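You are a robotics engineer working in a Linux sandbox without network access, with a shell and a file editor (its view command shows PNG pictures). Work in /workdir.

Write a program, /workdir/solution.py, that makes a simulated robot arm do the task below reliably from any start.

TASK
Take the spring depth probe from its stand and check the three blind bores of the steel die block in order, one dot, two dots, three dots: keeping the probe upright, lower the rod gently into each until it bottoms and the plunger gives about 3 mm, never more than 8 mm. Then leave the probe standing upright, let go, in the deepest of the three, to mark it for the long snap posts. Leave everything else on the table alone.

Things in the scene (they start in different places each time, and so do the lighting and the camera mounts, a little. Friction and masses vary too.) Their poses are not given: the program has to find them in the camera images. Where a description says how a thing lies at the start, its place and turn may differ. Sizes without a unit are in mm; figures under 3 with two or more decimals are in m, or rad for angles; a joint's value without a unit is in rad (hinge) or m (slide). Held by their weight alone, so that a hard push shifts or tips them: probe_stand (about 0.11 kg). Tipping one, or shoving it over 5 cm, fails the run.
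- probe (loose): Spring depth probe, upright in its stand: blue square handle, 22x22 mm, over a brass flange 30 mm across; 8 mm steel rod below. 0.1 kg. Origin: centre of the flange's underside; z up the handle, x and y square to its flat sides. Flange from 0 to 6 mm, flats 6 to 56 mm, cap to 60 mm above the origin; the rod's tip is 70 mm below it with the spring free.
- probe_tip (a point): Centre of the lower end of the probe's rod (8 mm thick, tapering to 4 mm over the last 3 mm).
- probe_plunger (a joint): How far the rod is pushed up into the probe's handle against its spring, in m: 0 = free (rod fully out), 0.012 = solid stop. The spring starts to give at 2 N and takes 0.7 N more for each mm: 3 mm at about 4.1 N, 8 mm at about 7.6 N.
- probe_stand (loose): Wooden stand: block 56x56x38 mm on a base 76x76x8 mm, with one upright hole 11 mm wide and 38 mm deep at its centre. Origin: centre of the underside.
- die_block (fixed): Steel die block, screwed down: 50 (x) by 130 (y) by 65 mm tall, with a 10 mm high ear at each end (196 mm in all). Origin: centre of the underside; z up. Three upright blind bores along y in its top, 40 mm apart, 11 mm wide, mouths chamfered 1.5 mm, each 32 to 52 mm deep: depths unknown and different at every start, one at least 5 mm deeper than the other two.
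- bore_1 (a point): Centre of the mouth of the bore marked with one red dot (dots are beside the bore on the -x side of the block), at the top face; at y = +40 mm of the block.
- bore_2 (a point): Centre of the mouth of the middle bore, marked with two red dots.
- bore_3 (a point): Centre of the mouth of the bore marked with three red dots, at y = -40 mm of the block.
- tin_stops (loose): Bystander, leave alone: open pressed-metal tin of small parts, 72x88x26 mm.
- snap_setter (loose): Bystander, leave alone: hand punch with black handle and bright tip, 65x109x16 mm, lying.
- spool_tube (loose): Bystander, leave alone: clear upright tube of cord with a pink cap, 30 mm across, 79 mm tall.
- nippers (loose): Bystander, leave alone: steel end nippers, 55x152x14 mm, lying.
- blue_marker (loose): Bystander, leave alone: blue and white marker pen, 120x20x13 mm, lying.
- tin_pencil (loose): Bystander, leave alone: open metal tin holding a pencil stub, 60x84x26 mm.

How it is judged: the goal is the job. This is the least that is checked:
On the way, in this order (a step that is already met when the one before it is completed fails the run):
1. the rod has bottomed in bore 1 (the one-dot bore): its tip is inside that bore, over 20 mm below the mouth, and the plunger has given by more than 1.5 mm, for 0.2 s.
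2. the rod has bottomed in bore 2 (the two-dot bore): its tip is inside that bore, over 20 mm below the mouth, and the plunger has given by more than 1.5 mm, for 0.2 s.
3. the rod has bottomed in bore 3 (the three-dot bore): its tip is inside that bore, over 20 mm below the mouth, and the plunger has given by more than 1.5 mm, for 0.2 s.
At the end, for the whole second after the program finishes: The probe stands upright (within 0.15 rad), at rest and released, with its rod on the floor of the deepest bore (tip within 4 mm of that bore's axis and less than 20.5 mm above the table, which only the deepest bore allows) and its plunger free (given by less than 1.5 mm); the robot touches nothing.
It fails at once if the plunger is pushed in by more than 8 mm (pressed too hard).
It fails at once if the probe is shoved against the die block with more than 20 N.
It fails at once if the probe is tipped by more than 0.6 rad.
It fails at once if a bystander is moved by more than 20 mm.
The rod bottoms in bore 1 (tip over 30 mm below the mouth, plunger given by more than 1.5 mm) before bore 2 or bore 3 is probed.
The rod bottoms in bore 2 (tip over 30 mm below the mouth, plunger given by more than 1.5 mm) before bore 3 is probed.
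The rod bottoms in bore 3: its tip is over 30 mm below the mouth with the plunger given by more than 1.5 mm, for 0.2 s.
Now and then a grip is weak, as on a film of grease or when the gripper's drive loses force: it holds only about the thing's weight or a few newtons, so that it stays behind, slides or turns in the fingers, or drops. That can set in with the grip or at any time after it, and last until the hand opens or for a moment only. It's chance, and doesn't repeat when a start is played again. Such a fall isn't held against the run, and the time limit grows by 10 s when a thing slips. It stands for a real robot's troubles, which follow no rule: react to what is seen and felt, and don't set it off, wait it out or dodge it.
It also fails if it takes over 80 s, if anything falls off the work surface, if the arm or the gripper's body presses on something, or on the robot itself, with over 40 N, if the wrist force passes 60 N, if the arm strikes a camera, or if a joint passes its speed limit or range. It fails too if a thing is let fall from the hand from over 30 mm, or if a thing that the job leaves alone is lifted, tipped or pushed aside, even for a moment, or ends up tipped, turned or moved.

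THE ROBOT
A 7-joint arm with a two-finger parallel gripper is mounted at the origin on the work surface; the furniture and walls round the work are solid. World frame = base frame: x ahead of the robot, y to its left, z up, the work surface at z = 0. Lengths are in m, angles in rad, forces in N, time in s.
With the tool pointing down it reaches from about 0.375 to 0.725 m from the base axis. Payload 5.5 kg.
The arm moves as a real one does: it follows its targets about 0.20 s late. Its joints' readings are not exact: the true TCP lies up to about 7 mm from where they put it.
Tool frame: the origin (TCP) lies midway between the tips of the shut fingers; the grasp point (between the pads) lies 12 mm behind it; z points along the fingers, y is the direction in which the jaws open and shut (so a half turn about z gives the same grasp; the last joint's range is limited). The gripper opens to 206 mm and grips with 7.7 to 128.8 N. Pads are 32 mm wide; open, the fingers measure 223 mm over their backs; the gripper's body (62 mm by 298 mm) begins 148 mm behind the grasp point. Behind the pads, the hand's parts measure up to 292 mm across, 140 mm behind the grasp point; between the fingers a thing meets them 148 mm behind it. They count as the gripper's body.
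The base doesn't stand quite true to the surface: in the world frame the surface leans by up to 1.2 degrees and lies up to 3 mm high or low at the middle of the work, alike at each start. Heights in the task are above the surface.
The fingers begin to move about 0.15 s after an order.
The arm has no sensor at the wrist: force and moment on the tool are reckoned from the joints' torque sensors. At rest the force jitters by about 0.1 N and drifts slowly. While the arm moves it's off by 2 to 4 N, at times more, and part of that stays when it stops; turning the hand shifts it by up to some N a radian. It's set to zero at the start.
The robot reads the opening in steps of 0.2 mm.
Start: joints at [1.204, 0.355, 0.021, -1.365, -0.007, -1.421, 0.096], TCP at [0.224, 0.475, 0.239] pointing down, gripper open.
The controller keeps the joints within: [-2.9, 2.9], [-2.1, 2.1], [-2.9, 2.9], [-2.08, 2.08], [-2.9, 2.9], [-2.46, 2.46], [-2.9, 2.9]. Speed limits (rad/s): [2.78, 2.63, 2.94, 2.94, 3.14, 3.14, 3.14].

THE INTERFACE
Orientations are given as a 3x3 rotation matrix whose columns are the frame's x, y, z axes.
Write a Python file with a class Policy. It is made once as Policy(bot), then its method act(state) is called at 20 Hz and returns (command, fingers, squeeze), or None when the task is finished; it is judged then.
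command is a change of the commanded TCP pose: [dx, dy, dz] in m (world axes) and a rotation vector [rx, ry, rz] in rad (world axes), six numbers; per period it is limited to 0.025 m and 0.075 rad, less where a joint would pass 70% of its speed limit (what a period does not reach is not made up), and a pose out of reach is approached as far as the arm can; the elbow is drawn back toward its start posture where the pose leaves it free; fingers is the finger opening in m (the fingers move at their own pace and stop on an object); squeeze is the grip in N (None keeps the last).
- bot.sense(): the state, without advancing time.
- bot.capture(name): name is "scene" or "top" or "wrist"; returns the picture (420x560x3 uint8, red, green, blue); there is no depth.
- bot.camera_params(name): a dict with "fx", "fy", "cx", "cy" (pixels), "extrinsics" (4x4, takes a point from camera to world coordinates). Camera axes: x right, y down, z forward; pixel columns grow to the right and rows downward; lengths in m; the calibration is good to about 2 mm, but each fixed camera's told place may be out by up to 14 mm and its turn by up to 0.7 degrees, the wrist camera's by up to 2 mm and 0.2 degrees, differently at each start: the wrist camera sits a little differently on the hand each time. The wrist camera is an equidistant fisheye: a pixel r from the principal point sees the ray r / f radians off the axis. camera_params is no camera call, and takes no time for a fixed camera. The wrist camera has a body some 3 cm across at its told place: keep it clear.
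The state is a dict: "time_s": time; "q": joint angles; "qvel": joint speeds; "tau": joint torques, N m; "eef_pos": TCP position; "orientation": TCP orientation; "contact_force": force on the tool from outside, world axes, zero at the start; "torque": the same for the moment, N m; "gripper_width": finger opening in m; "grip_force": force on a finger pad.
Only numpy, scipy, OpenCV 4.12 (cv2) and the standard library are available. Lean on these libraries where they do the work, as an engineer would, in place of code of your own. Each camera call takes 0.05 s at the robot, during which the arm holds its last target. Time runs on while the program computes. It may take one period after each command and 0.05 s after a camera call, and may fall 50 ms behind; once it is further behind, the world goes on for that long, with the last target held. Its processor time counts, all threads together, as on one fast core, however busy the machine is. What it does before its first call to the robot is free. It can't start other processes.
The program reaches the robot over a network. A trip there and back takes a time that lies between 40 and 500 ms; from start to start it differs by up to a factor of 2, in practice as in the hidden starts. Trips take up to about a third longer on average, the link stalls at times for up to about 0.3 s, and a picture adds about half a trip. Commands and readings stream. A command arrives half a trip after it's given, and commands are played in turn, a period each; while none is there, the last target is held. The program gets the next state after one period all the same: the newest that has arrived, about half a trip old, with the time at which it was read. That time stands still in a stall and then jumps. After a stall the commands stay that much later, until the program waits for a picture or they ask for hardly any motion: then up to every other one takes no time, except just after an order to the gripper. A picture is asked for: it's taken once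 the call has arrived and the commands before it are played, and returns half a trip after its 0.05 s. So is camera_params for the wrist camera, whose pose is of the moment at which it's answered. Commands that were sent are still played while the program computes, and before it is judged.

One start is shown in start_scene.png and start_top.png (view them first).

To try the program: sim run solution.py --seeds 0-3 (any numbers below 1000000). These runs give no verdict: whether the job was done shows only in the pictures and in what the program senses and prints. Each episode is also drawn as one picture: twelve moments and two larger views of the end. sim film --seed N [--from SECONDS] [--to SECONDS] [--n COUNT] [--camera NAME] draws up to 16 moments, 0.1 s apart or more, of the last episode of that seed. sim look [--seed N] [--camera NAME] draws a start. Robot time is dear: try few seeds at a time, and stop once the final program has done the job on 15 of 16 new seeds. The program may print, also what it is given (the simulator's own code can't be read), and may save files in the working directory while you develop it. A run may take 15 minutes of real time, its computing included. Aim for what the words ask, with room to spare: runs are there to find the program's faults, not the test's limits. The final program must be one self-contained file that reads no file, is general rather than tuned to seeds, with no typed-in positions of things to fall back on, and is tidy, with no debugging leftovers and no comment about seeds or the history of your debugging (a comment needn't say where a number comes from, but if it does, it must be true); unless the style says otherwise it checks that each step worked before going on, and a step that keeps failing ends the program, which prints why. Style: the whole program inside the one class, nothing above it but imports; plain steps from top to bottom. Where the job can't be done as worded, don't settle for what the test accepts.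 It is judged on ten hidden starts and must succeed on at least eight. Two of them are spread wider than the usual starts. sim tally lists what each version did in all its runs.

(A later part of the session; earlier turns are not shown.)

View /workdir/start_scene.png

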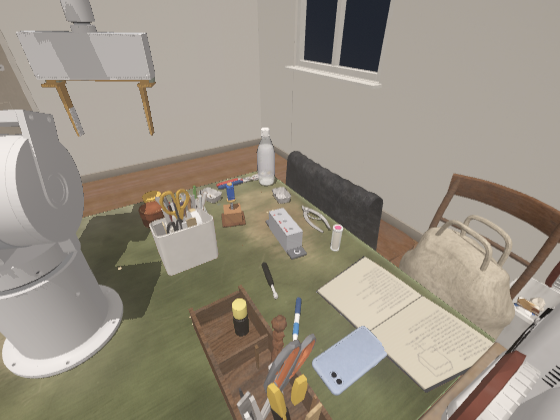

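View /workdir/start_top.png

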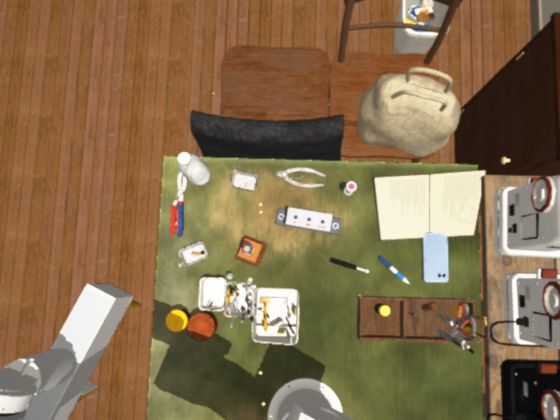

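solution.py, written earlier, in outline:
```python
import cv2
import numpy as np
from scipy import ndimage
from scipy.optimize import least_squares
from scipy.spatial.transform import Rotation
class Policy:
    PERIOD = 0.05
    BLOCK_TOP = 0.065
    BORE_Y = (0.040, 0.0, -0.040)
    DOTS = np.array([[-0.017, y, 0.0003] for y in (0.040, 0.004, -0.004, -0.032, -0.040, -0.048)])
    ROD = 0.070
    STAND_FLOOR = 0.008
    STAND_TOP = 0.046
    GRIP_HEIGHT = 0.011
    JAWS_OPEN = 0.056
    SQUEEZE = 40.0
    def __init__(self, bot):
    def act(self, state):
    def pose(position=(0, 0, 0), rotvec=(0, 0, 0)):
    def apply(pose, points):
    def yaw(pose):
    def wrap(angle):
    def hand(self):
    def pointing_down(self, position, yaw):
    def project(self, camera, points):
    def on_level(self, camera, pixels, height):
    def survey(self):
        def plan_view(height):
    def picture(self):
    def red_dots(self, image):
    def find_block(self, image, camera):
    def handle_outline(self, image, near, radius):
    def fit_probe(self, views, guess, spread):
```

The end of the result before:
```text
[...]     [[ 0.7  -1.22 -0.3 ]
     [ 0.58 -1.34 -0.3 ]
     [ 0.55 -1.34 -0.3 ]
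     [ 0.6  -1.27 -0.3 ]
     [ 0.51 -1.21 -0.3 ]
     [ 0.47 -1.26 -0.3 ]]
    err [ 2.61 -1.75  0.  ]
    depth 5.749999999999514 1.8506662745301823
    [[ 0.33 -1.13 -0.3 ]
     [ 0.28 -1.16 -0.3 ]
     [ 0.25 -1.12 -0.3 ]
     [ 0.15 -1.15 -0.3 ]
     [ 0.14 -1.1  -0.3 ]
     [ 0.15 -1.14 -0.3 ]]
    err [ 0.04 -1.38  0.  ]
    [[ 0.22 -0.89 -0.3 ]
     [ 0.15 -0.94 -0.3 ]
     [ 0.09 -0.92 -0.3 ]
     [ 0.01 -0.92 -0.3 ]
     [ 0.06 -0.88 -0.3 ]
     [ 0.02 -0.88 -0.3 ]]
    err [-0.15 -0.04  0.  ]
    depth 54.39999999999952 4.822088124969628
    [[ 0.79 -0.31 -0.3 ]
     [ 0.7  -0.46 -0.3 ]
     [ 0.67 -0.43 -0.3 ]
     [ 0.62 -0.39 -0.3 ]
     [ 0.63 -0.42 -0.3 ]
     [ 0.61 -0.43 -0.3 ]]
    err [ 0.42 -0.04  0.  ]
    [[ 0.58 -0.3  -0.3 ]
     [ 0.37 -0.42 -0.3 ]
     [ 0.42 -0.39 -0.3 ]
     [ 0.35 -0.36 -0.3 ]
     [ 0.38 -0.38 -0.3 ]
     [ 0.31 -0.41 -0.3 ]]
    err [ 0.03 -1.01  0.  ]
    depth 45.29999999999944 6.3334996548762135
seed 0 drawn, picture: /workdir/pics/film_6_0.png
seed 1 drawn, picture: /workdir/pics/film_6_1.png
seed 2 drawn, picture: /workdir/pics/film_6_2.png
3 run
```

```bash
cd /workdir; ls d; cat > pl.py <<'E'
import cv2,numpy as np
def plot(series,w=1600,h=260,yl=None,xl=None,title=''):
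    im=np.full((h,w,3),255,np.uint8)
    X=np.concatenate([s[0] for s in series]);Y=np.concatenate([s[1] for s in series])
    x0,x1=xl or (X.min(),X.max());y0,y1=yl or (Y.min(),Y.max())
    f=lambda x,y:np.c_[(np.array(x)-x0)/(x1-x0)*(w-50)+45,h-15-(np.array(y)-y0)/(y1-y0)*(h-25)].astype(np.int32)
    def tk(a,b,n):
        s=10**np.floor(np.log10((b-a)/n));s*=next(k for k in (1,2,5,10) if (b-a)/s/k<=n);return np.arange(np.ceil(a/s)*s,b,s)
    for y in tk(y0,y1,10):
        p=f([x0,x1],[y,y]);cv2.polylines(im,[p],0,(220,)*3);cv2.putText(im,'%g'%round(y,4),(0,int(p[0,1])+4),0,.4,0)
    for x in tk(x0,x1,w//60):
        p=f([x,x],[y0,y1]);cv2.polylines(im,[p],0,(220,)*3);cv2.putText(im,'%g'%round(x,4),(int(p[0,0])-8,h-2),0,.4,0)
    for s,c in zip(series,[(0,0,255),(0,160,0),(255,0,0),(0,0,0),(200,0,200),(0,180,200)]*5): cv2.polylines(im,[f(s[0],s[1])],0,c,1,cv2.LINE_AA)
    cv2.putText(im,title,(60,15),0,.5,0);return im
E
cat > v.py <<'E'
import pickle,glob,cv2,numpy as np
from pl import plot
O=[];I=[]
for f in sorted(glob.glob('d/e2_*')):
    log,sh,lens,mount=pickle.load(open(f,'rb'))
    t=np.array([s['time_s'] for s,_ in log]);F=np.array([s['contact_force'] for s,_ in log]);P=np.array([s['eef_pos'] for s,_ in log]);T=np.array([x[:3,3] for _,x in log])
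    O.append(plot([(t,F[:,k]-F[250,k]) for k in range(3)],xl=(10,50),title=f))
    O.append(plot([(t,(P-T)[:,k]*1e3) for k in range(3)]+[(t,P[:,2]*40-4)],xl=(10,50),yl=(-3,4)))
    S={s[0]:s for s in sh}
    I.append(np.hstack([cv2.resize(S[k][1][160:310,200:350,::-1],None,fx=2.6,fy=2.6,interpolation=cv2.INTER_CUBIC) for k in ('p1','p2','h0','a01','d1')]))
cv2.imwrite('m.png',np.vstack(O));cv2.imwrite('m2.png',np.vstack(I))
E
python3 v.py
```

View /workdir/m.png

View /workdir/m2.png

```text
e1_17992142676.pk
e1_17992142677.pk
e2_498.pk
e2_558.pk
e2_579.pk
```

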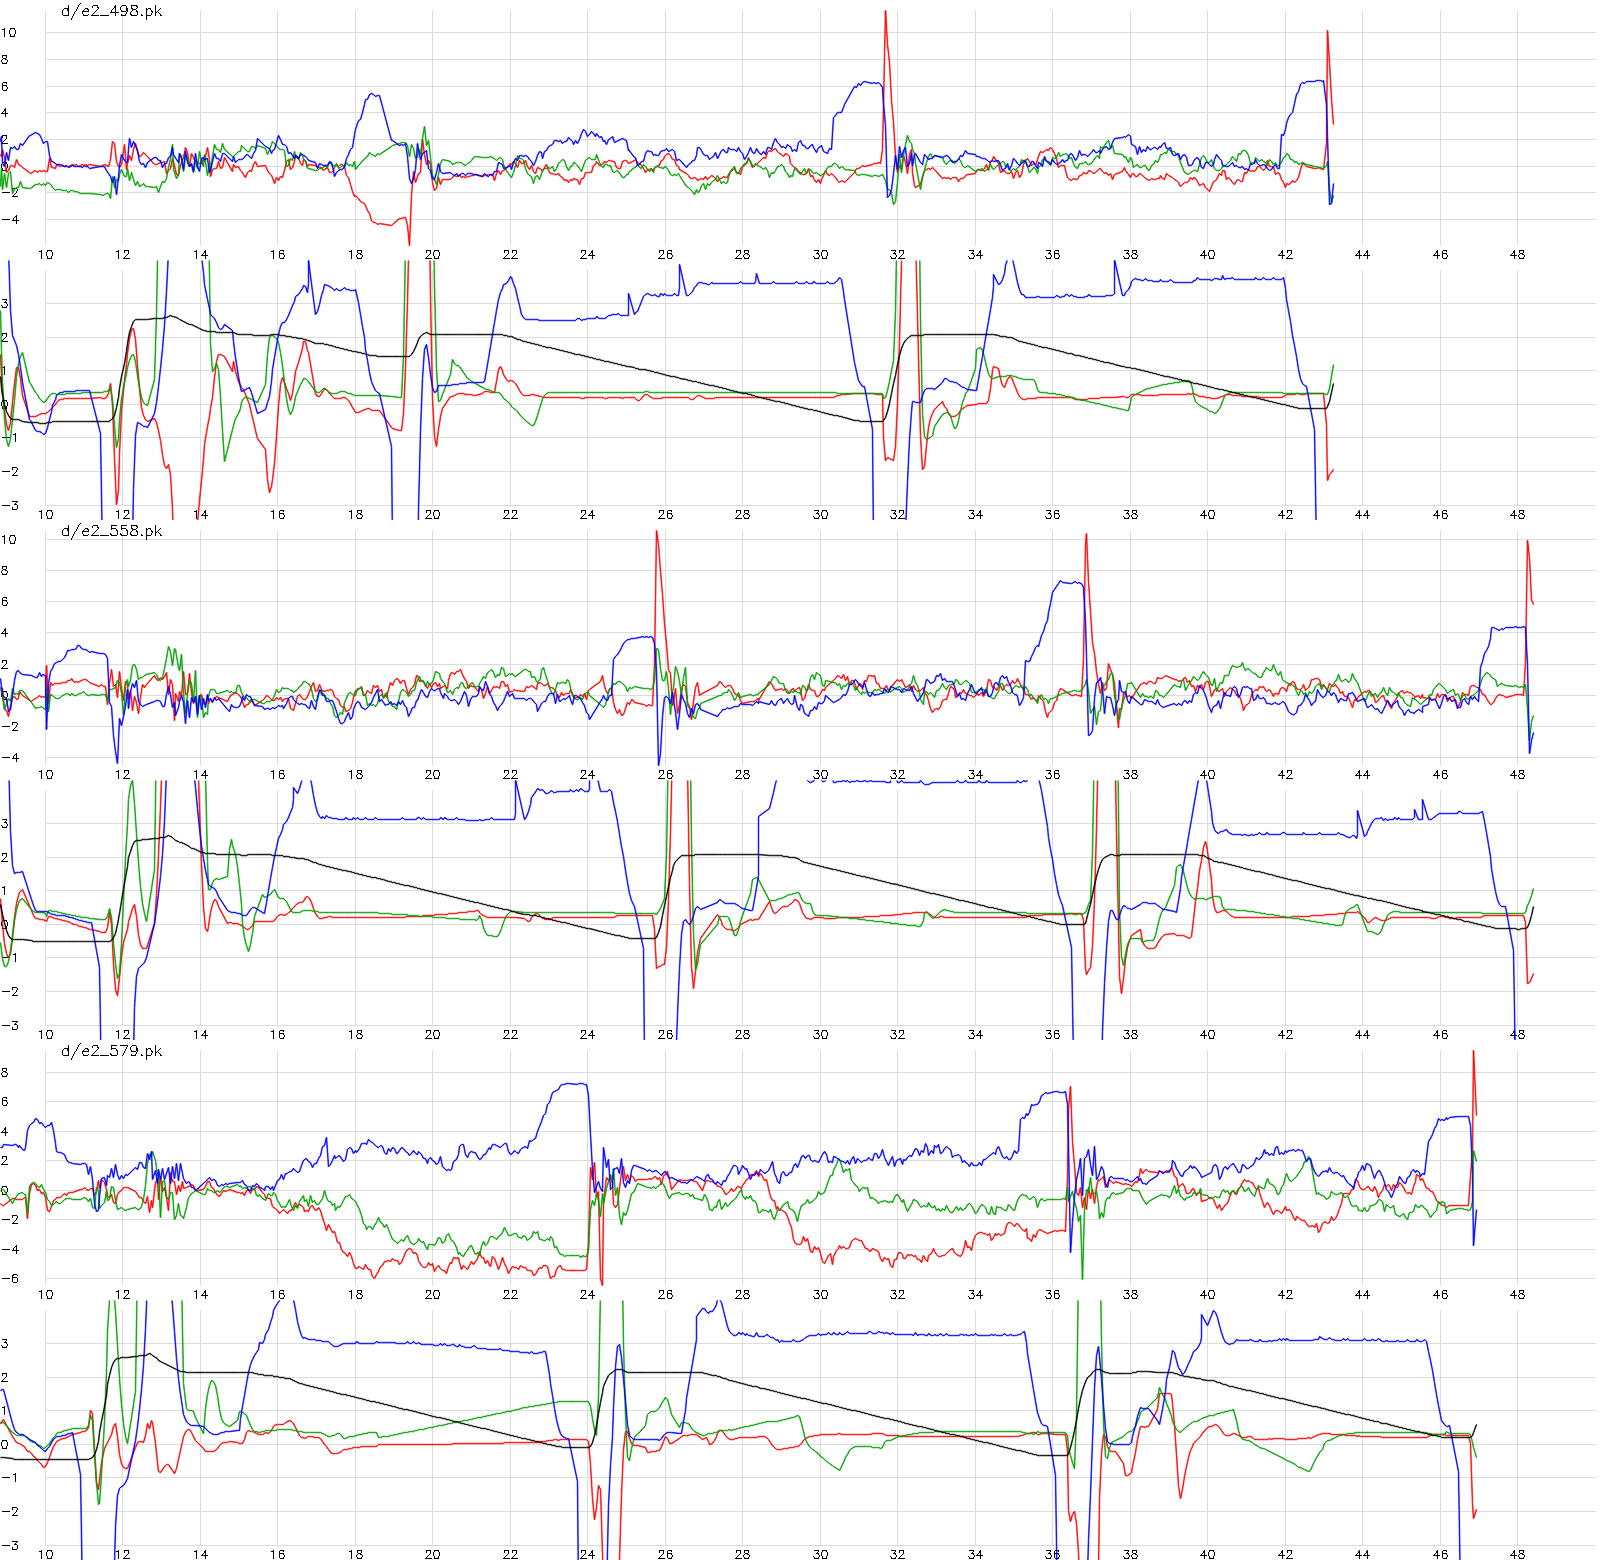

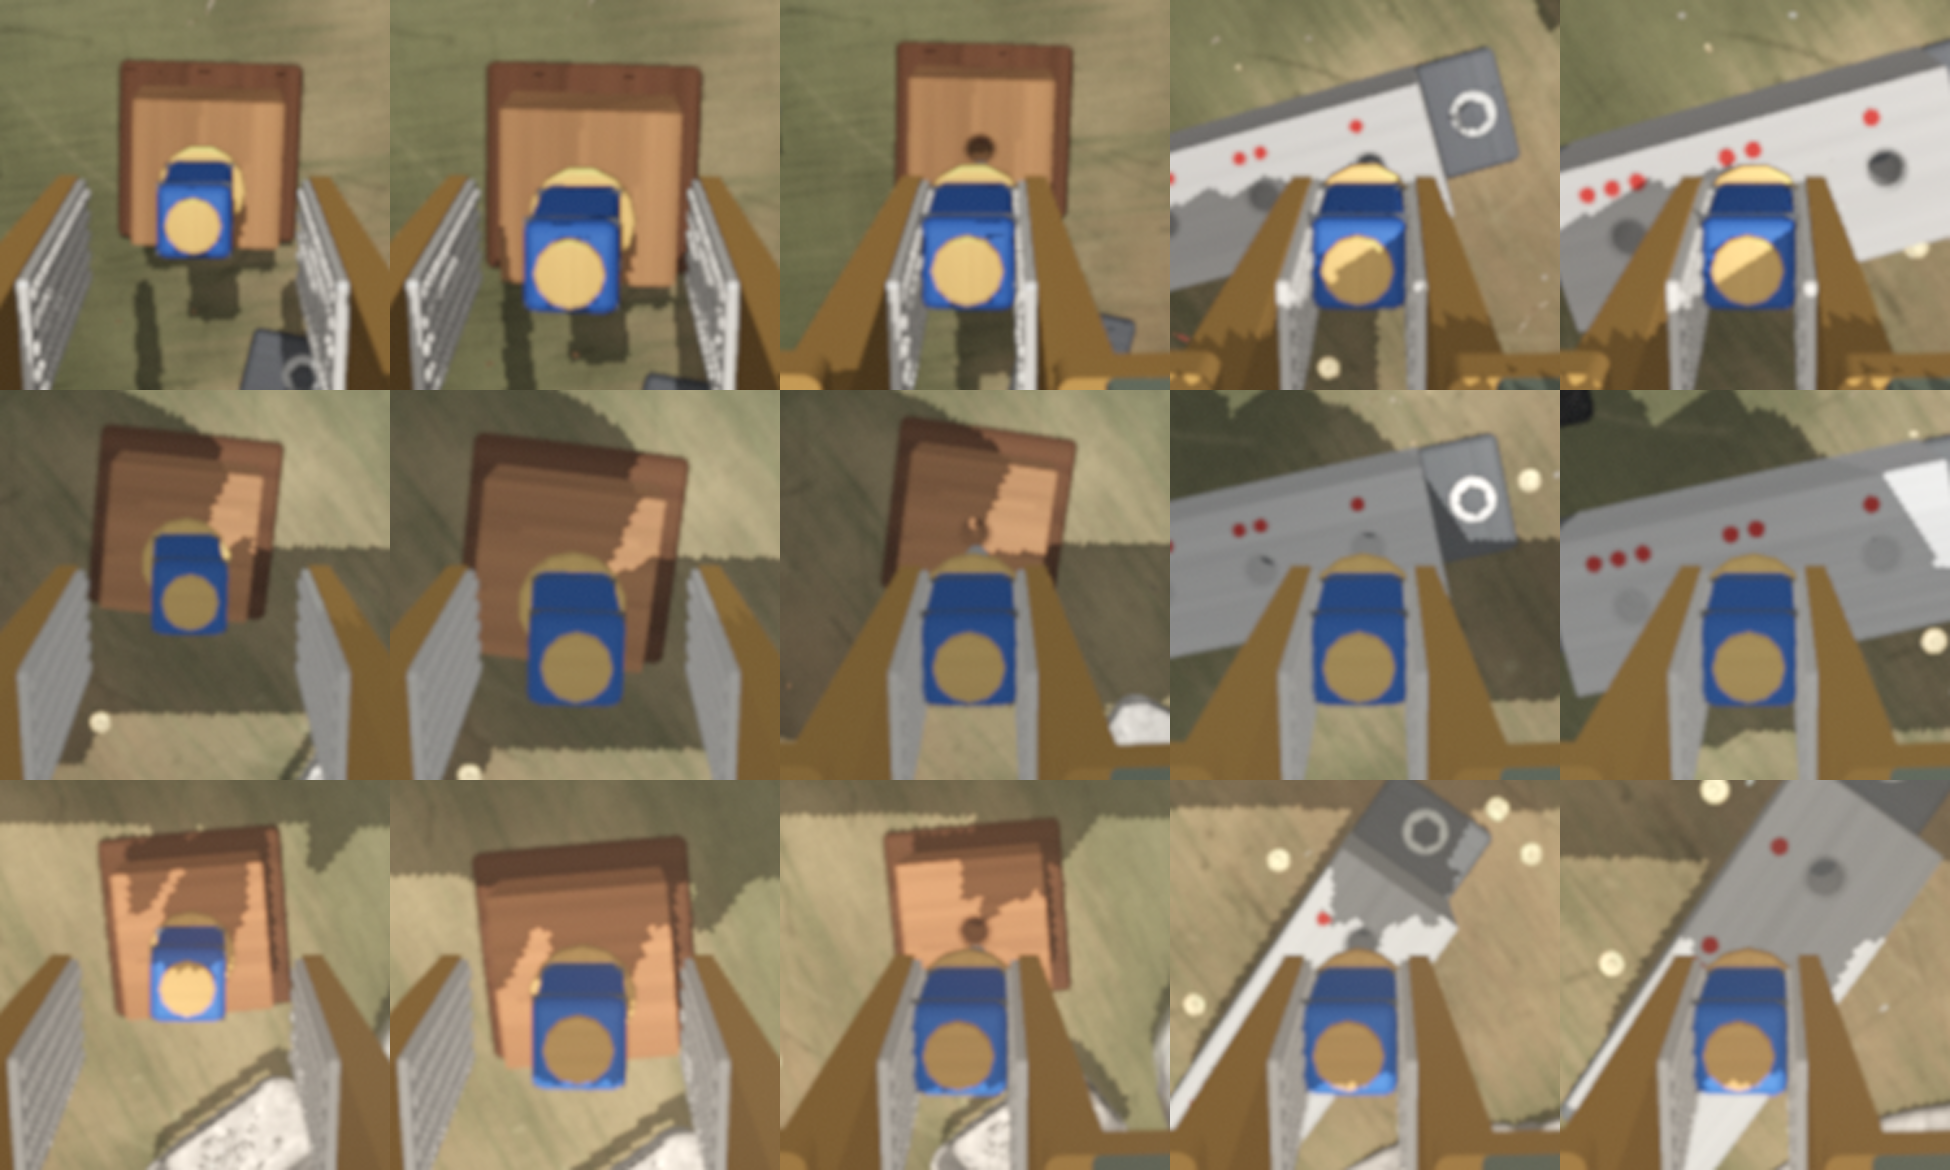

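```bash
cd /workdir; cat > cal.py <<'E'
import pickle,glob,cv2,numpy as np
from scipy.optimize import least_squares
from scipy.spatial.transform import Rotation as Rot
np.set_printoptions(precision=2,suppress=True,linewidth=220)
from solution import Policy
Policy.job=lambda s:None
def mk(lens,mount,st):
    class Bot:
        def sense(s): return st
        def camera_params(s,n): return lens
    P=Policy(Bot());P.mount=mount;return P
D=[];T=[]
for f in sorted(glob.glob('d/e2_*')):
    log,sh,lens,mount=pickle.load(open(f,'rb'));P=mk(lens,mount,log[0][0]);S={s[0]:s for s in sh}
    B=P.find_block(np.float32(S['b1'][1]),S['b1'][2]);pos=S['p2'][3]['eef_pos'].copy();pos[2]=B[2,3]+.014
    g=P.yaw(S['p2'][3]['orientation'])
    V={};row=[]
    for k in ('b0','b1','p0','p1','p2','h0','a01','d0','a11','d1','a21','d2'):
        c=P.project(S[k][2],pos[None]+[0,0,.04])[0] if k[0] in 'bp' else np.array([270,255])
        o=P.handle_outline(np.float32(S[k][1]),c,40)
        if o is not None:
            V[k]=(S[k][2],o)
            if k in('b0','p0','p1','p2','h0','a01'):
                u,v=(c-40).astype(int);z=4
                a=cv2.resize(S[k][1][v:v+80,u:u+80,::-1],(320,320),interpolation=cv2.INTER_CUBIC)
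                for r in o:
                    n=P.directions.T;q=np.array([np.linalg.solve(n[[i-1,i]],r[[i-1,i]]) for i in range(32)])
                    cv2.polylines(a,[((q-(u,v)+.5)*z-.5).round().astype(np.int32)],True,(0,0,255),1)
                row.append(a)
    T.append(np.hstack(row+[np.zeros((320,320,3),np.uint8)]*(6-len(row))))
    D.append((P,V,pos,g,S,B))
cv2.imwrite('m.png',np.vstack(T))
E
python3 cal.py
```

View /workdir/m.png

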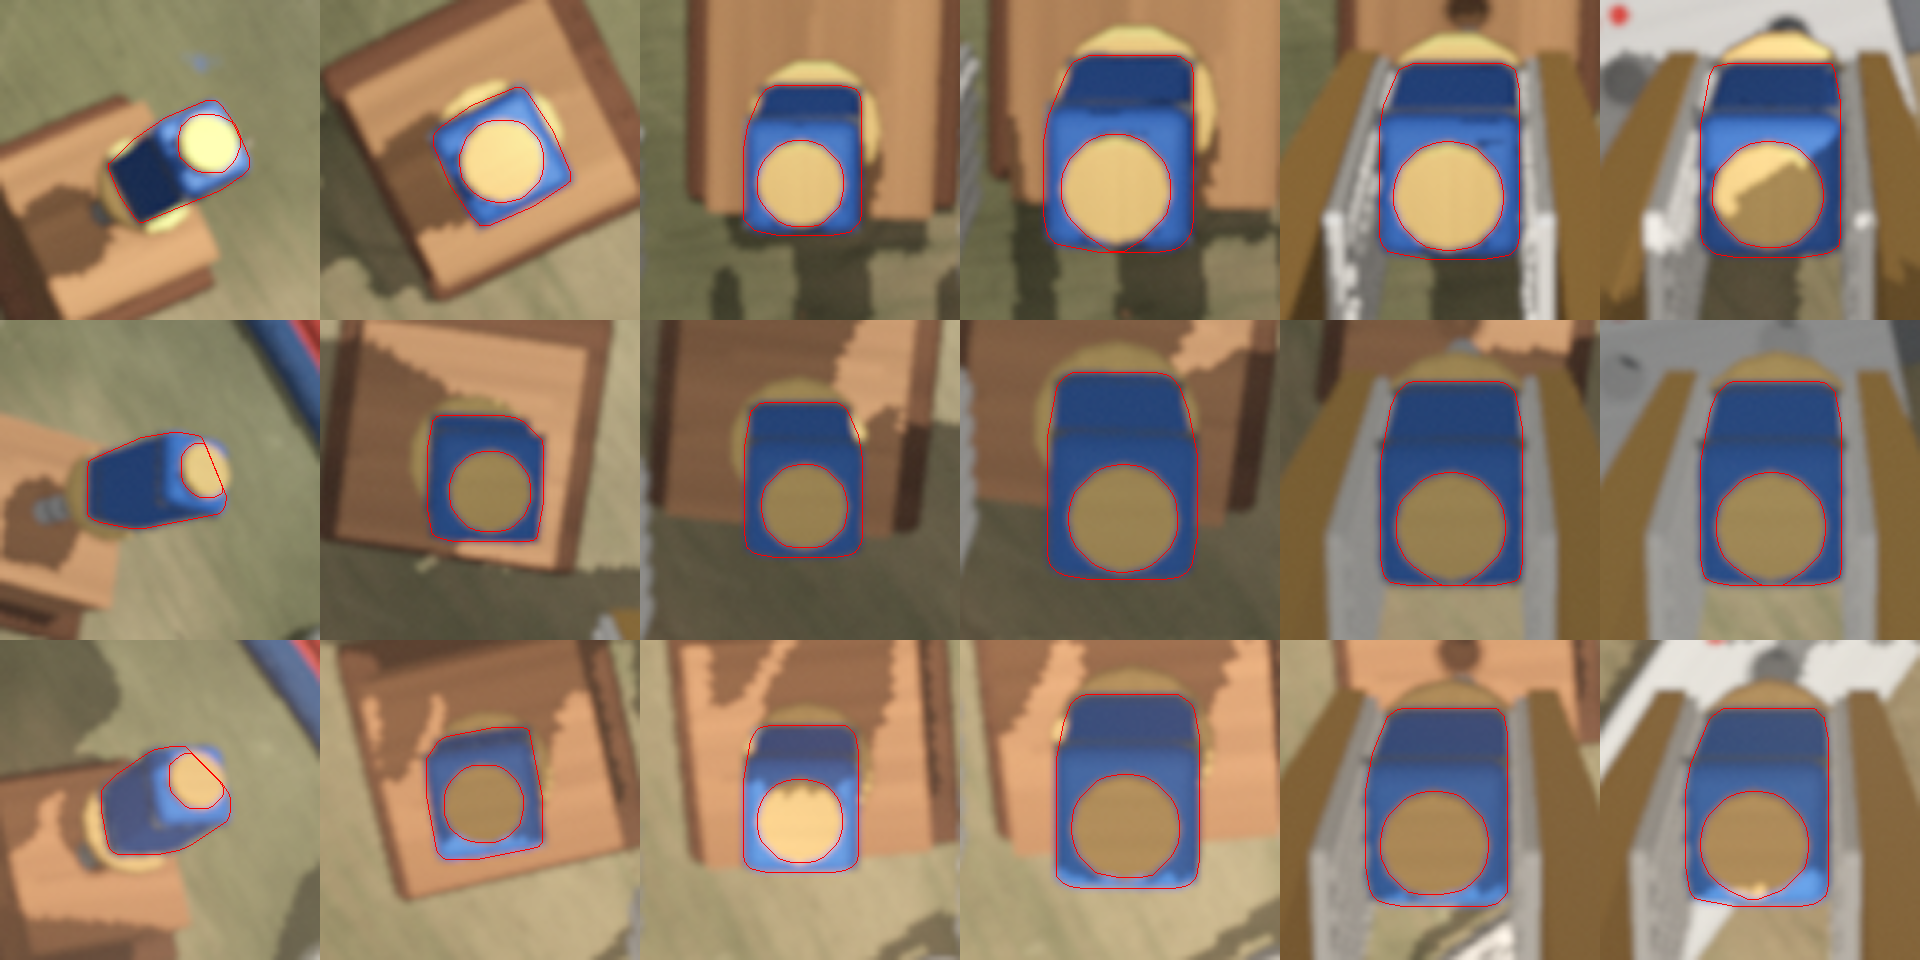

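```bash
cd /workdir; cat >> cal.py <<'E'
turn=np.linspace(0,2*np.pi,32,endpoint=False);circle=np.c_[np.cos(turn),np.sin(turn)];sg=np.sign(circle+1e-6)
def model(m):
    hw,r,zb,hw2,r2,z2,rc=m*1e-3
    return (np.vstack([np.c_[sg*(h-q)+q*circle,np.full(32,z)] for h,q,z in((hw,r,zb),(hw,r,.056),(hw2,r2,z2))]),np.c_[rc*circle,np.full(32,.060)])
m0=np.array([11,1.5,6,9.5,2,59.5,8])
keys=('p0','p1','p2','h0','a01','a11','a21')
def res(p,show=False):
    M=model(p[:7]);out=[(p[:7]-m0)*np.array([.3,.3,10,.3,.3,1,.3])];i=7
    for P,V,pos,g,S,B in D:
        x=p[i:i+6];h=p[i+6:i+12];i+=12
        X=P.pose(pos+x[:3]*1e-3,x[3:]*.01)@P.pose(rotvec=(0,0,g))
        H=P.pose([0,0,.013]+h[:3]*1e-3,h[3:]*.01)@P.pose(rotvec=(np.pi,0,0))
        out.append(h[[3,5]]*3)
        if show:print('X',x,'z',X[2,3]*1e3,'B',B[2,3]*1e3,'H',h,'pred',P.apply(np.linalg.inv(S['g'][2]@np.linalg.inv(P.mount)),X[:3,3])*1e3)
        for k in keys:
            C,o=V[k]
            if k[0]=='p':
                d=p[i:i+2];i+=2;out.append(d*1.5);Y=P.pose([*d*1e-3,0])@X
            else: C=P.mount;Y=H
            for pts,r in zip(M,o):
                e=(P.project(C,P.apply(Y,pts))@P.directions).max(0)-r;out.append(e)
                if show and k in('p2','a01'):print(k,e.round(1))
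    return np.concatenate(out)
r=least_squares(res,np.r_[m0,np.zeros(18*len(D))],loss='soft_l1',f_scale=.4);print(r.x[:7],r.fun.std());res(r.x,True)
E
python3 cal.py
```

```text
[10.3   2.38  6.01 10.73  3.01 54.81  8.15] 0.411499687759167
X [ 0.61 -0.67  2.45 -6.44 -0.94 -1.02] z 74.32927025939951 B 57.882945876753226 H [-0.45  1.01  2.98  0.04 -5.55 -0.02] pred [-0.38  0.1  12.97]
p2 [-0.5 -0.2  0.1  0.3  0.4  0.3  0.4  0.3 -0.5  0.8  0.6  0.5  0.4  0.3  0.2  0.  -0.6  0.2 -0.2 -0.9 -0.5 -0.1  0.5  0.3  0.2  0.2  0.3  0.5  0.2 -0.  -0.1 -0.1]
p2 [ 0.5  0.3  0.2  0.2  0.4 -0.3 -1.5 -2.1 -2.  -2.  -1.3 -0.2  0.2  0.2  0.2  0.1  0.3  0.3  0.3  0.2  0.3 -0.  -0.1 -0.3 -0.2 -0.3 -0.1 -0.1  0.2  0.1  0.3  0.3]
a01 [ 0.1  0.2  0.  -0.1 -0.   0.1  0.2  0.2 -0.9  0.   0.3  0.4  0.5  0.5  0.5  0.4  0.7  0.3 -2.  -1.9 -1.6 -1.1 -0.5  0.3  0.4  0.2  0.  -0.2 -0.3 -0.3 -0.1 -0.1]
a01 [ 0.1  0.1  0.1 -0.1  0.1 -0.2 -0.2  0.   0.2  0.1 -0.1 -0.3  0.1 -0.  -0.2 -0.4 -0.2 -0.2 -0.3 -0.1  0.2 -0.   0.   0.  -0.1 -0.  -0.1 -0.2 -0.  -0.1  0.1  0.1]
X [-1.68 -1.53  2.43 -5.49  1.21 -2.45] z 74.41358764509006 B 57.98494666950587 H [-0.08  0.96  1.49  0.68 -2.77 -0.  ] pred [ 0.1  -1.6  12.57]
p2 [-0.4  0.1  0.1  0.  -0.1  0.1  0.1 -0.  -0.7  0.2  0.2  0.  -0.1 -0.3 -0.3 -0.5 -0.8 -0.6 -0.3  0.1  0.2  0.3  0.3  0.1  0.   0.1  0.2  0.   0.1 -0.1 -0.5 -0.5]
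p2 [ 0.4  0.2  0.1 -0.   0.2 -0.  -0.1  0.  -0.1 -0.1  0.   0.   0.3  0.1  0.2  0.3  0.2  0.3  0.2  0.1  0.3 -0.1 -0.2 -0.2 -0.3 -0.2 -0.2 -0.3  0.1  0.1  0.2  0.4]
a01 [ 0.4  0.3  0.2  0.  -0.   0.2  0.4  0.4 -0.3  0.4  0.3  0.1 -0.   0.1  0.3  0.3  0.4  0.3 -0.5 -0.2  0.1 -0.  -0.2 -0.2 -0.3  0.   0.1  0.2  0.2  0.1 -0.1 -0.2]
a01 [ 0.2  0.1 -0.  -0.2 -0.1 -0.3 -1.2 -1.6 -1.5 -1.5 -1.  -0.1 -0.1 -0.2  0.   0.2  0.3  0.3  0.1 -0.   0.3 -0.1 -0.1 -0.3 -0.4 -0.3 -0.3 -0.3  0.  -0.1  0.   0.1]
X [ 0.64  0.24 -0.3  -2.99 -4.21 -1.63] z 73.24238135323003 B 59.53775506472646 H [-2.12 -0.8   4.24 -0.32 -5.17  0.02] pred [-0.41  0.35 15.69]
p2 [-0.2 -0.2 -0.3 -0.3 -0.1 -0.1  0.1  0.1 -0.3 -0.1 -0.1 -0.2 -0.1 -0.3 -0.2 -0.   0.3 -0.1 -1.  -0.6 -0.2  0.1  0.3  0.4  0.4  0.2  0.3  0.5  0.2 -0.1 -0.5 -0.9]
p2 [ 0.4  0.3  0.3  0.3  0.4  0.1  0.   0.4  0.9  0.8  0.2  0.   0.3  0.2  0.3  0.2  0.2  0.4  0.3  0.1  0.2 -0.1 -0.1 -0.  -0.1 -0.1 -0.1 -0.1  0.2  0.1  0.2  0.3]
a01 [-0.2 -0.1 -0.2 -0.3 -0.3 -0.3 -0.3 -0.4 -1.   0.4  0.3  0.1  0.1  0.2  0.4  0.5  0.   0.4 -0.4 -0.1  0.2  0.5  0.3  0.1 -0.2 -0.1  0.   0.1  0.3  0.1 -0.  -0.1]
a01 [ 0.4  0.4  0.2  0.3  0.6  0.4  0.4 -0.4 -0.6 -0.6 -0.1 -0.  -0.1 -0.3 -0.1 -0.  -0.   0.1  0.1 -0.   0.1 -0.2 -0.2 -0.2 -0.1 -0.1 -0.1 -0.1  0.2  0.2  0.3  0.3]
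```

```bash
cd /workdir; cat > v.py <<'E'
exec(open('cal.py').read().split('turn=np')[0])
T=[]
for P,V,pos,g,S,B in D:
    R=[]
    for k in ('b0','b1','p0','p1','p2'):
        if k not in V: continue
        C,o=V[k];c0=np.linalg.lstsq(np.c_[P.directions.T,np.ones(32)],o[1],rcond=None)[0]
        im=S[k][1].astype(float);yy,xx=np.mgrid[:420,:560]
        q=P.on_level(C,c0[None,:2],0)[0]-C[:3,3];R.append((C[:3,3],q/np.linalg.norm(q)));print(k,c0)
    A=sum(np.eye(3)-np.outer(d,d) for o,d in R);b=sum((np.eye(3)-np.outer(d,d))@o for o,d in R);x=np.linalg.solve(A,b)
    print(x*1e3,np.array([np.linalg.norm(np.cross(x-o,d)) for o,d in R])*1e3,[np.linalg.norm(x-o).round(3) for o,d in R])
    for k in ('b0','b1'):
        B=P.find_block(np.float32(S[k][1]),S[k][2]); print(k,B[:3,3]*1e3)
    for k in ('b0','b1'):
        X=P.pose(x-[0,0,.06],[0,0,g]);C=S[k][2];c=P.project(C,P.apply(X,[[0,0,.01]]))[0];u,v=(c-45).astype(int);z=7
        im=np.pad(S[k][1],((50,50),(50,50),(0,0)))
        a=cv2.resize(im[v+50:v+140,u+50:u+140,::-1],None,fx=z,fy=z,interpolation=cv2.INTER_CUBIC)
        sq=np.array([[1,1],[1,-1],[-1,-1],[-1,1]])*.011;ci=P.directions.T
        for pts in (np.c_[sq,[.006]*4],np.c_[sq,[.056]*4],np.c_[ci*.015,[0]*32],np.c_[ci*.0055,[-.032]*32]):
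            cv2.polylines(a,[((P.project(C,P.apply(X,pts))-(u,v)+.5)*z).astype(np.int32)],True,(0,0,255),1)
        T.append(a)
cv2.imwrite('m.png',np.vstack([np.hstack(T[::2]),np.hstack(T[1::2])]))
E
python3 v.py
```

View /workdir/m.png

```text
b0 [408.74  62.36   7.74]
b1 [448.72  38.69   9.6 ]
p0 [277.93 180.75  10.56]
p1 [273.71 246.48  10.92]
p2 [268.55 265.33  14.04]
[490.35 216.73 137.68] [0.64 0.77 1.68 1.19 0.5 ] [np.float64(0.409), np.float64(0.319), np.float64(0.29), np.float64(0.278), np.float64(0.216)]
b0 [494.23  31.97  57.93]
b1 [494.25  32.53  57.88]
b0 [500.97  71.44   6.19]
p0 [288.04 197.41  10.3 ]
p1 [272.63 241.17  10.78]
p2 [271.35 266.16  13.64]
[565.71 239.11 132.34] [0.65 0.44 0.38 0.25] [np.float64(0.464), np.float64(0.297), np.float64(0.283), np.float64(0.223)]
b0 [512.46 -40.19  59.45]
b1 [512.57 -39.41  57.98]
b0 [431.23  56.11   6.84]
b1 [475.09  32.53   8.38]
p0 [275.44 207.53  10.04]
p1 [271.58 239.73  10.73]
p2 [271.92 263.28  13.43]
[587.71 268.59 134.18] [0.38 0.59 0.58 1.1  0.76] [np.float64(0.424), np.float64(0.336), np.float64(0.297), np.float64(0.282), np.float64(0.223)]
Traceback (most recent call last):
  File "/workdir/v.py", line 13, in <module>
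    B=P.find_block(np.float32(S[k][1]),S[k][2]); print(k,B[:3,3]*1e3)
                                                         ~^^^^^^
TypeError: 'NoneType' object is not subscriptable
```

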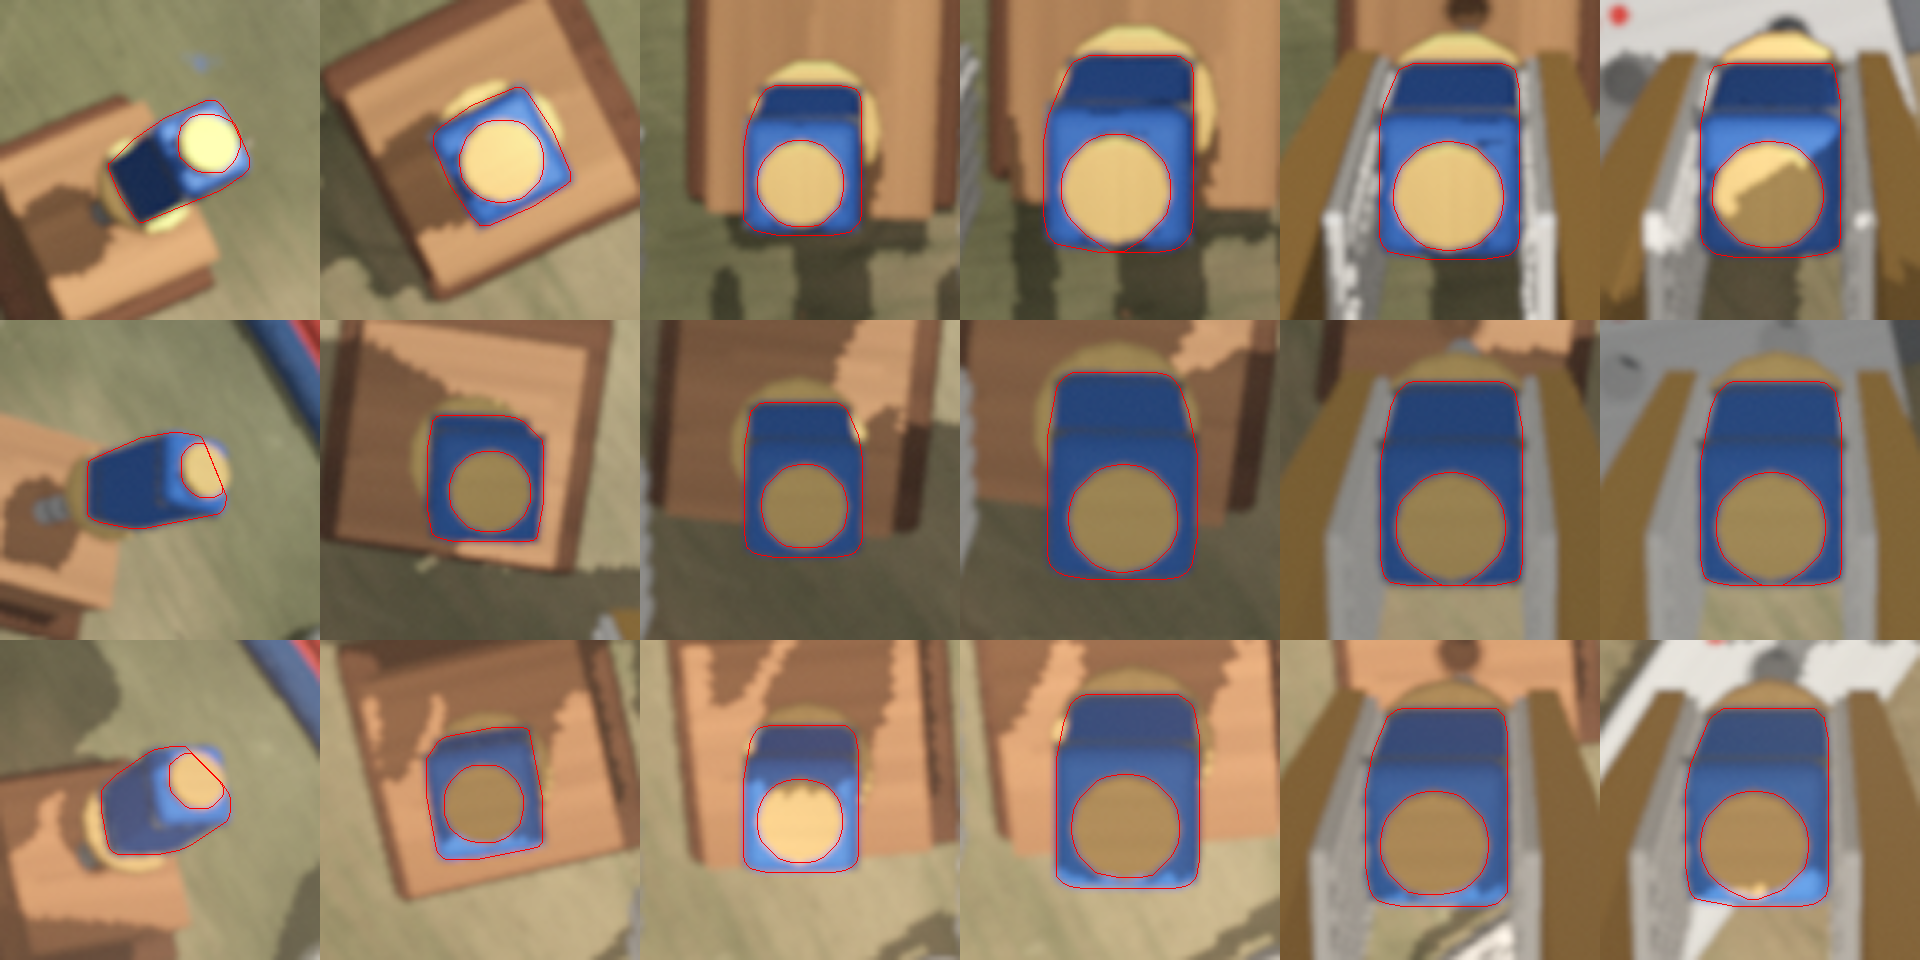

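```bash
cd /workdir; sed -i 's/; print(k,B\[:3,3\]\*1e3)//' v.py; python3 v.py >/dev/null
```

View /workdir/m.png

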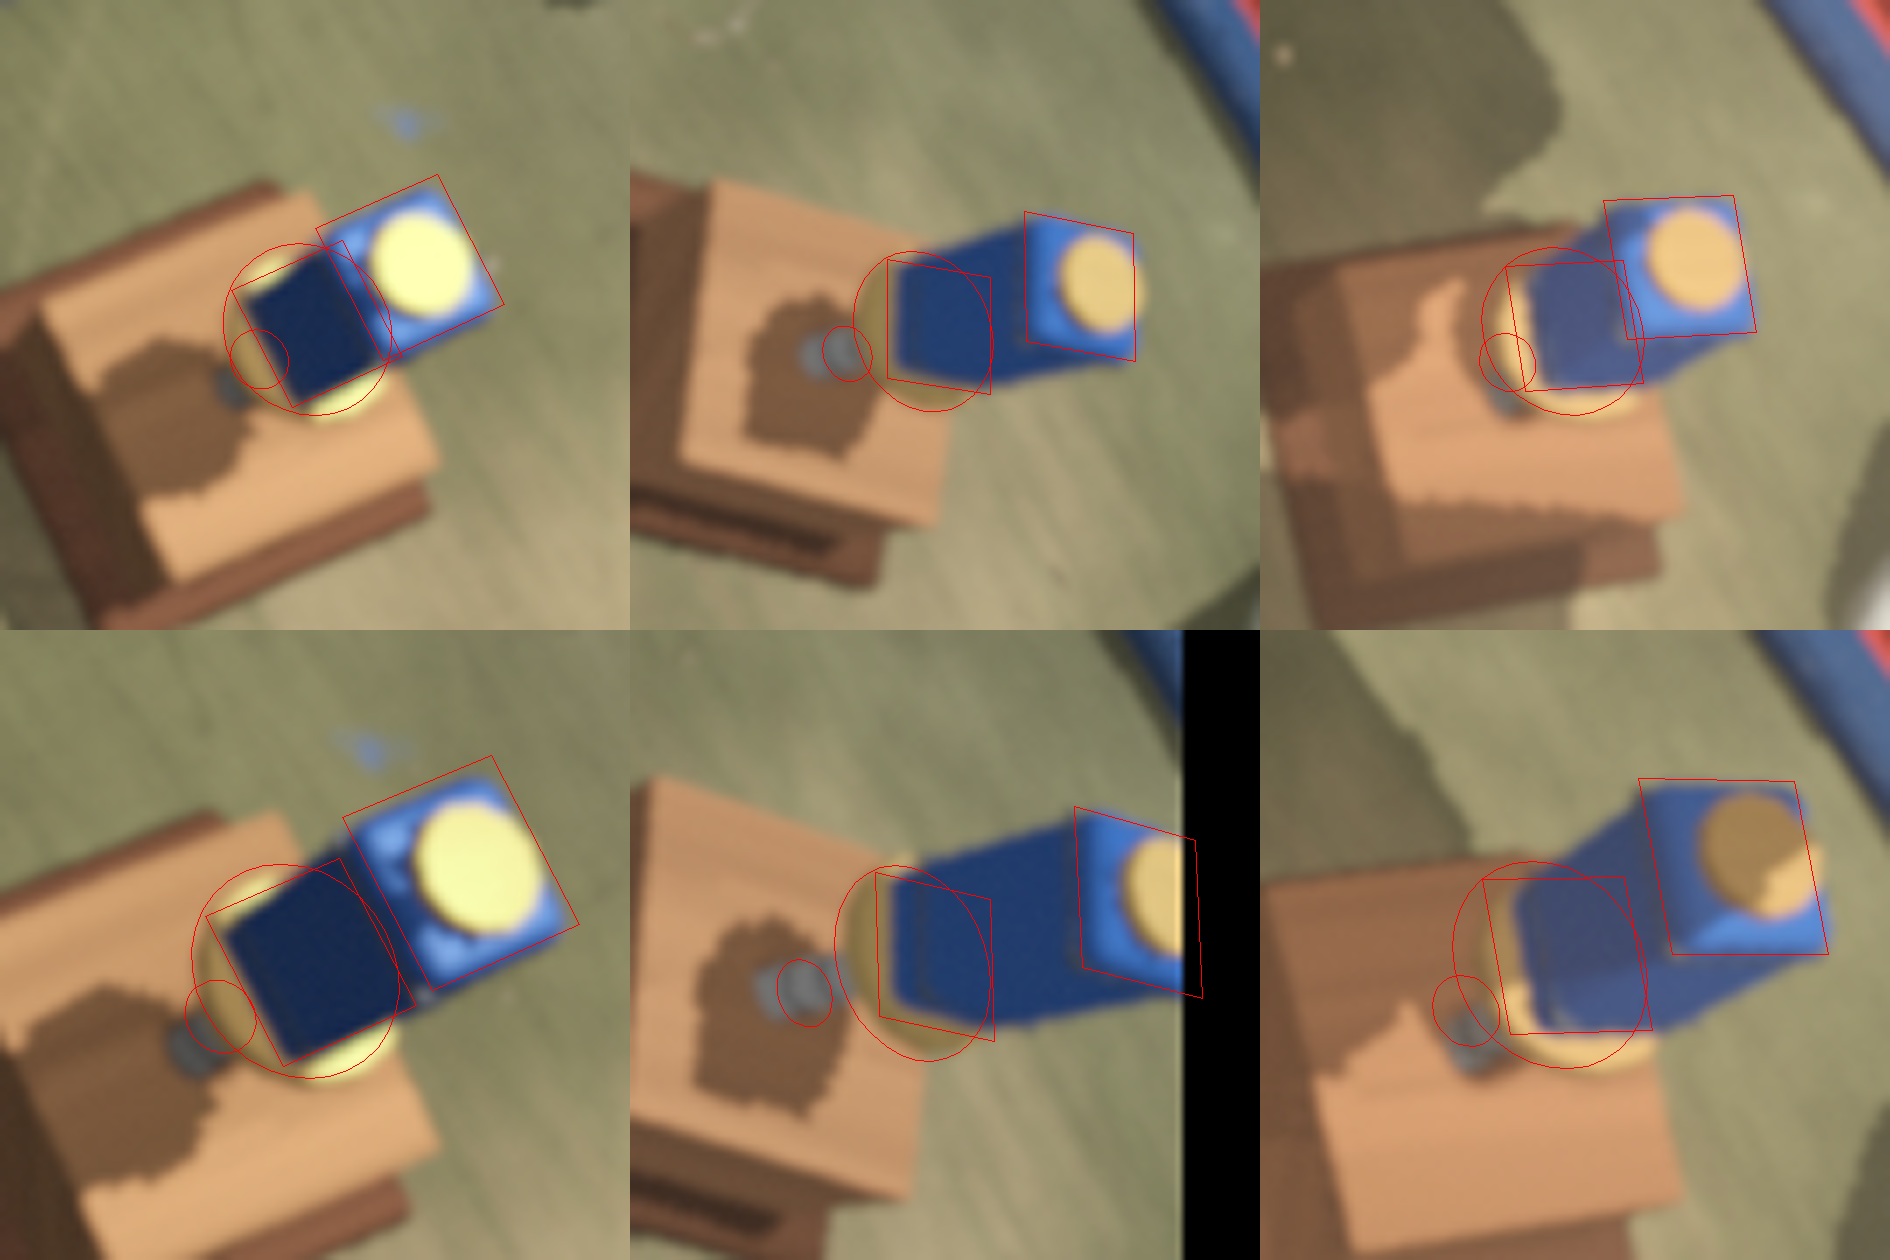

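```bash
cd /workdir; cat > v.py <<'E'
import pickle,glob,cv2,numpy as np
from pl import plot
np.set_printoptions(precision=2,suppress=True,linewidth=200)
O=[];N=[]
for f in sorted(glob.glob('d/e2_*')):
    log,sh,lens,mount=pickle.load(open(f,'rb'));S={s[0]:s for s in sh}
    t=np.array([s['time_s'] for s,_ in log]);F=np.array([s['contact_force'] for s,_ in log]);P=np.array([s['eef_pos'] for s,_ in log])
    r=[]
    for k in range(3):
        m=(t>S[f'a{k}1'][3]['time_s'])&(t<=S[f'd{k}'][3]['time_s']);z=P[m,2]*1e3;fz=F[m,2]
        r.append(plot([(z.min()-z,fz-np.median(fz))],w=560,h=300,xl=(-14,.5),yl=(-2,7)))
        if len(fz)>80:N.append(fz[:-35])
    O.append(np.hstack(r))
cv2.imwrite('m.png',np.vstack(O))
for L in (1,2,3,5,10,20,40):
    d=np.concatenate([n[L:]-n[:-L] for n in N]);print(L,d.std(),d.max())
d=np.concatenate([[n[i]-np.median(n[i-8:i-2]) for i in range(8,len(n))] for n in N]);print(d.std(),np.sort(d)[-10:],len(d))
E
python3 v.py
```

View /workdir/m.png

```text
1 0.2610250755055207 0.7664180161974765
2 0.35953990341808373 1.176849063206642
3 0.4238877142263762 1.2192480548936797
5 0.5019964098842776 1.7584678377761005
10 0.632475279276793 1.6582073645227735
20 0.7559690200625862 2.438007031016115
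40 0.9997508712597284 3.557129172168485
0.46975981562941915 [1.15 1.16 1.17 1.18 1.2  1.22 1.38 1.54 1.67 1.74] 1068
```

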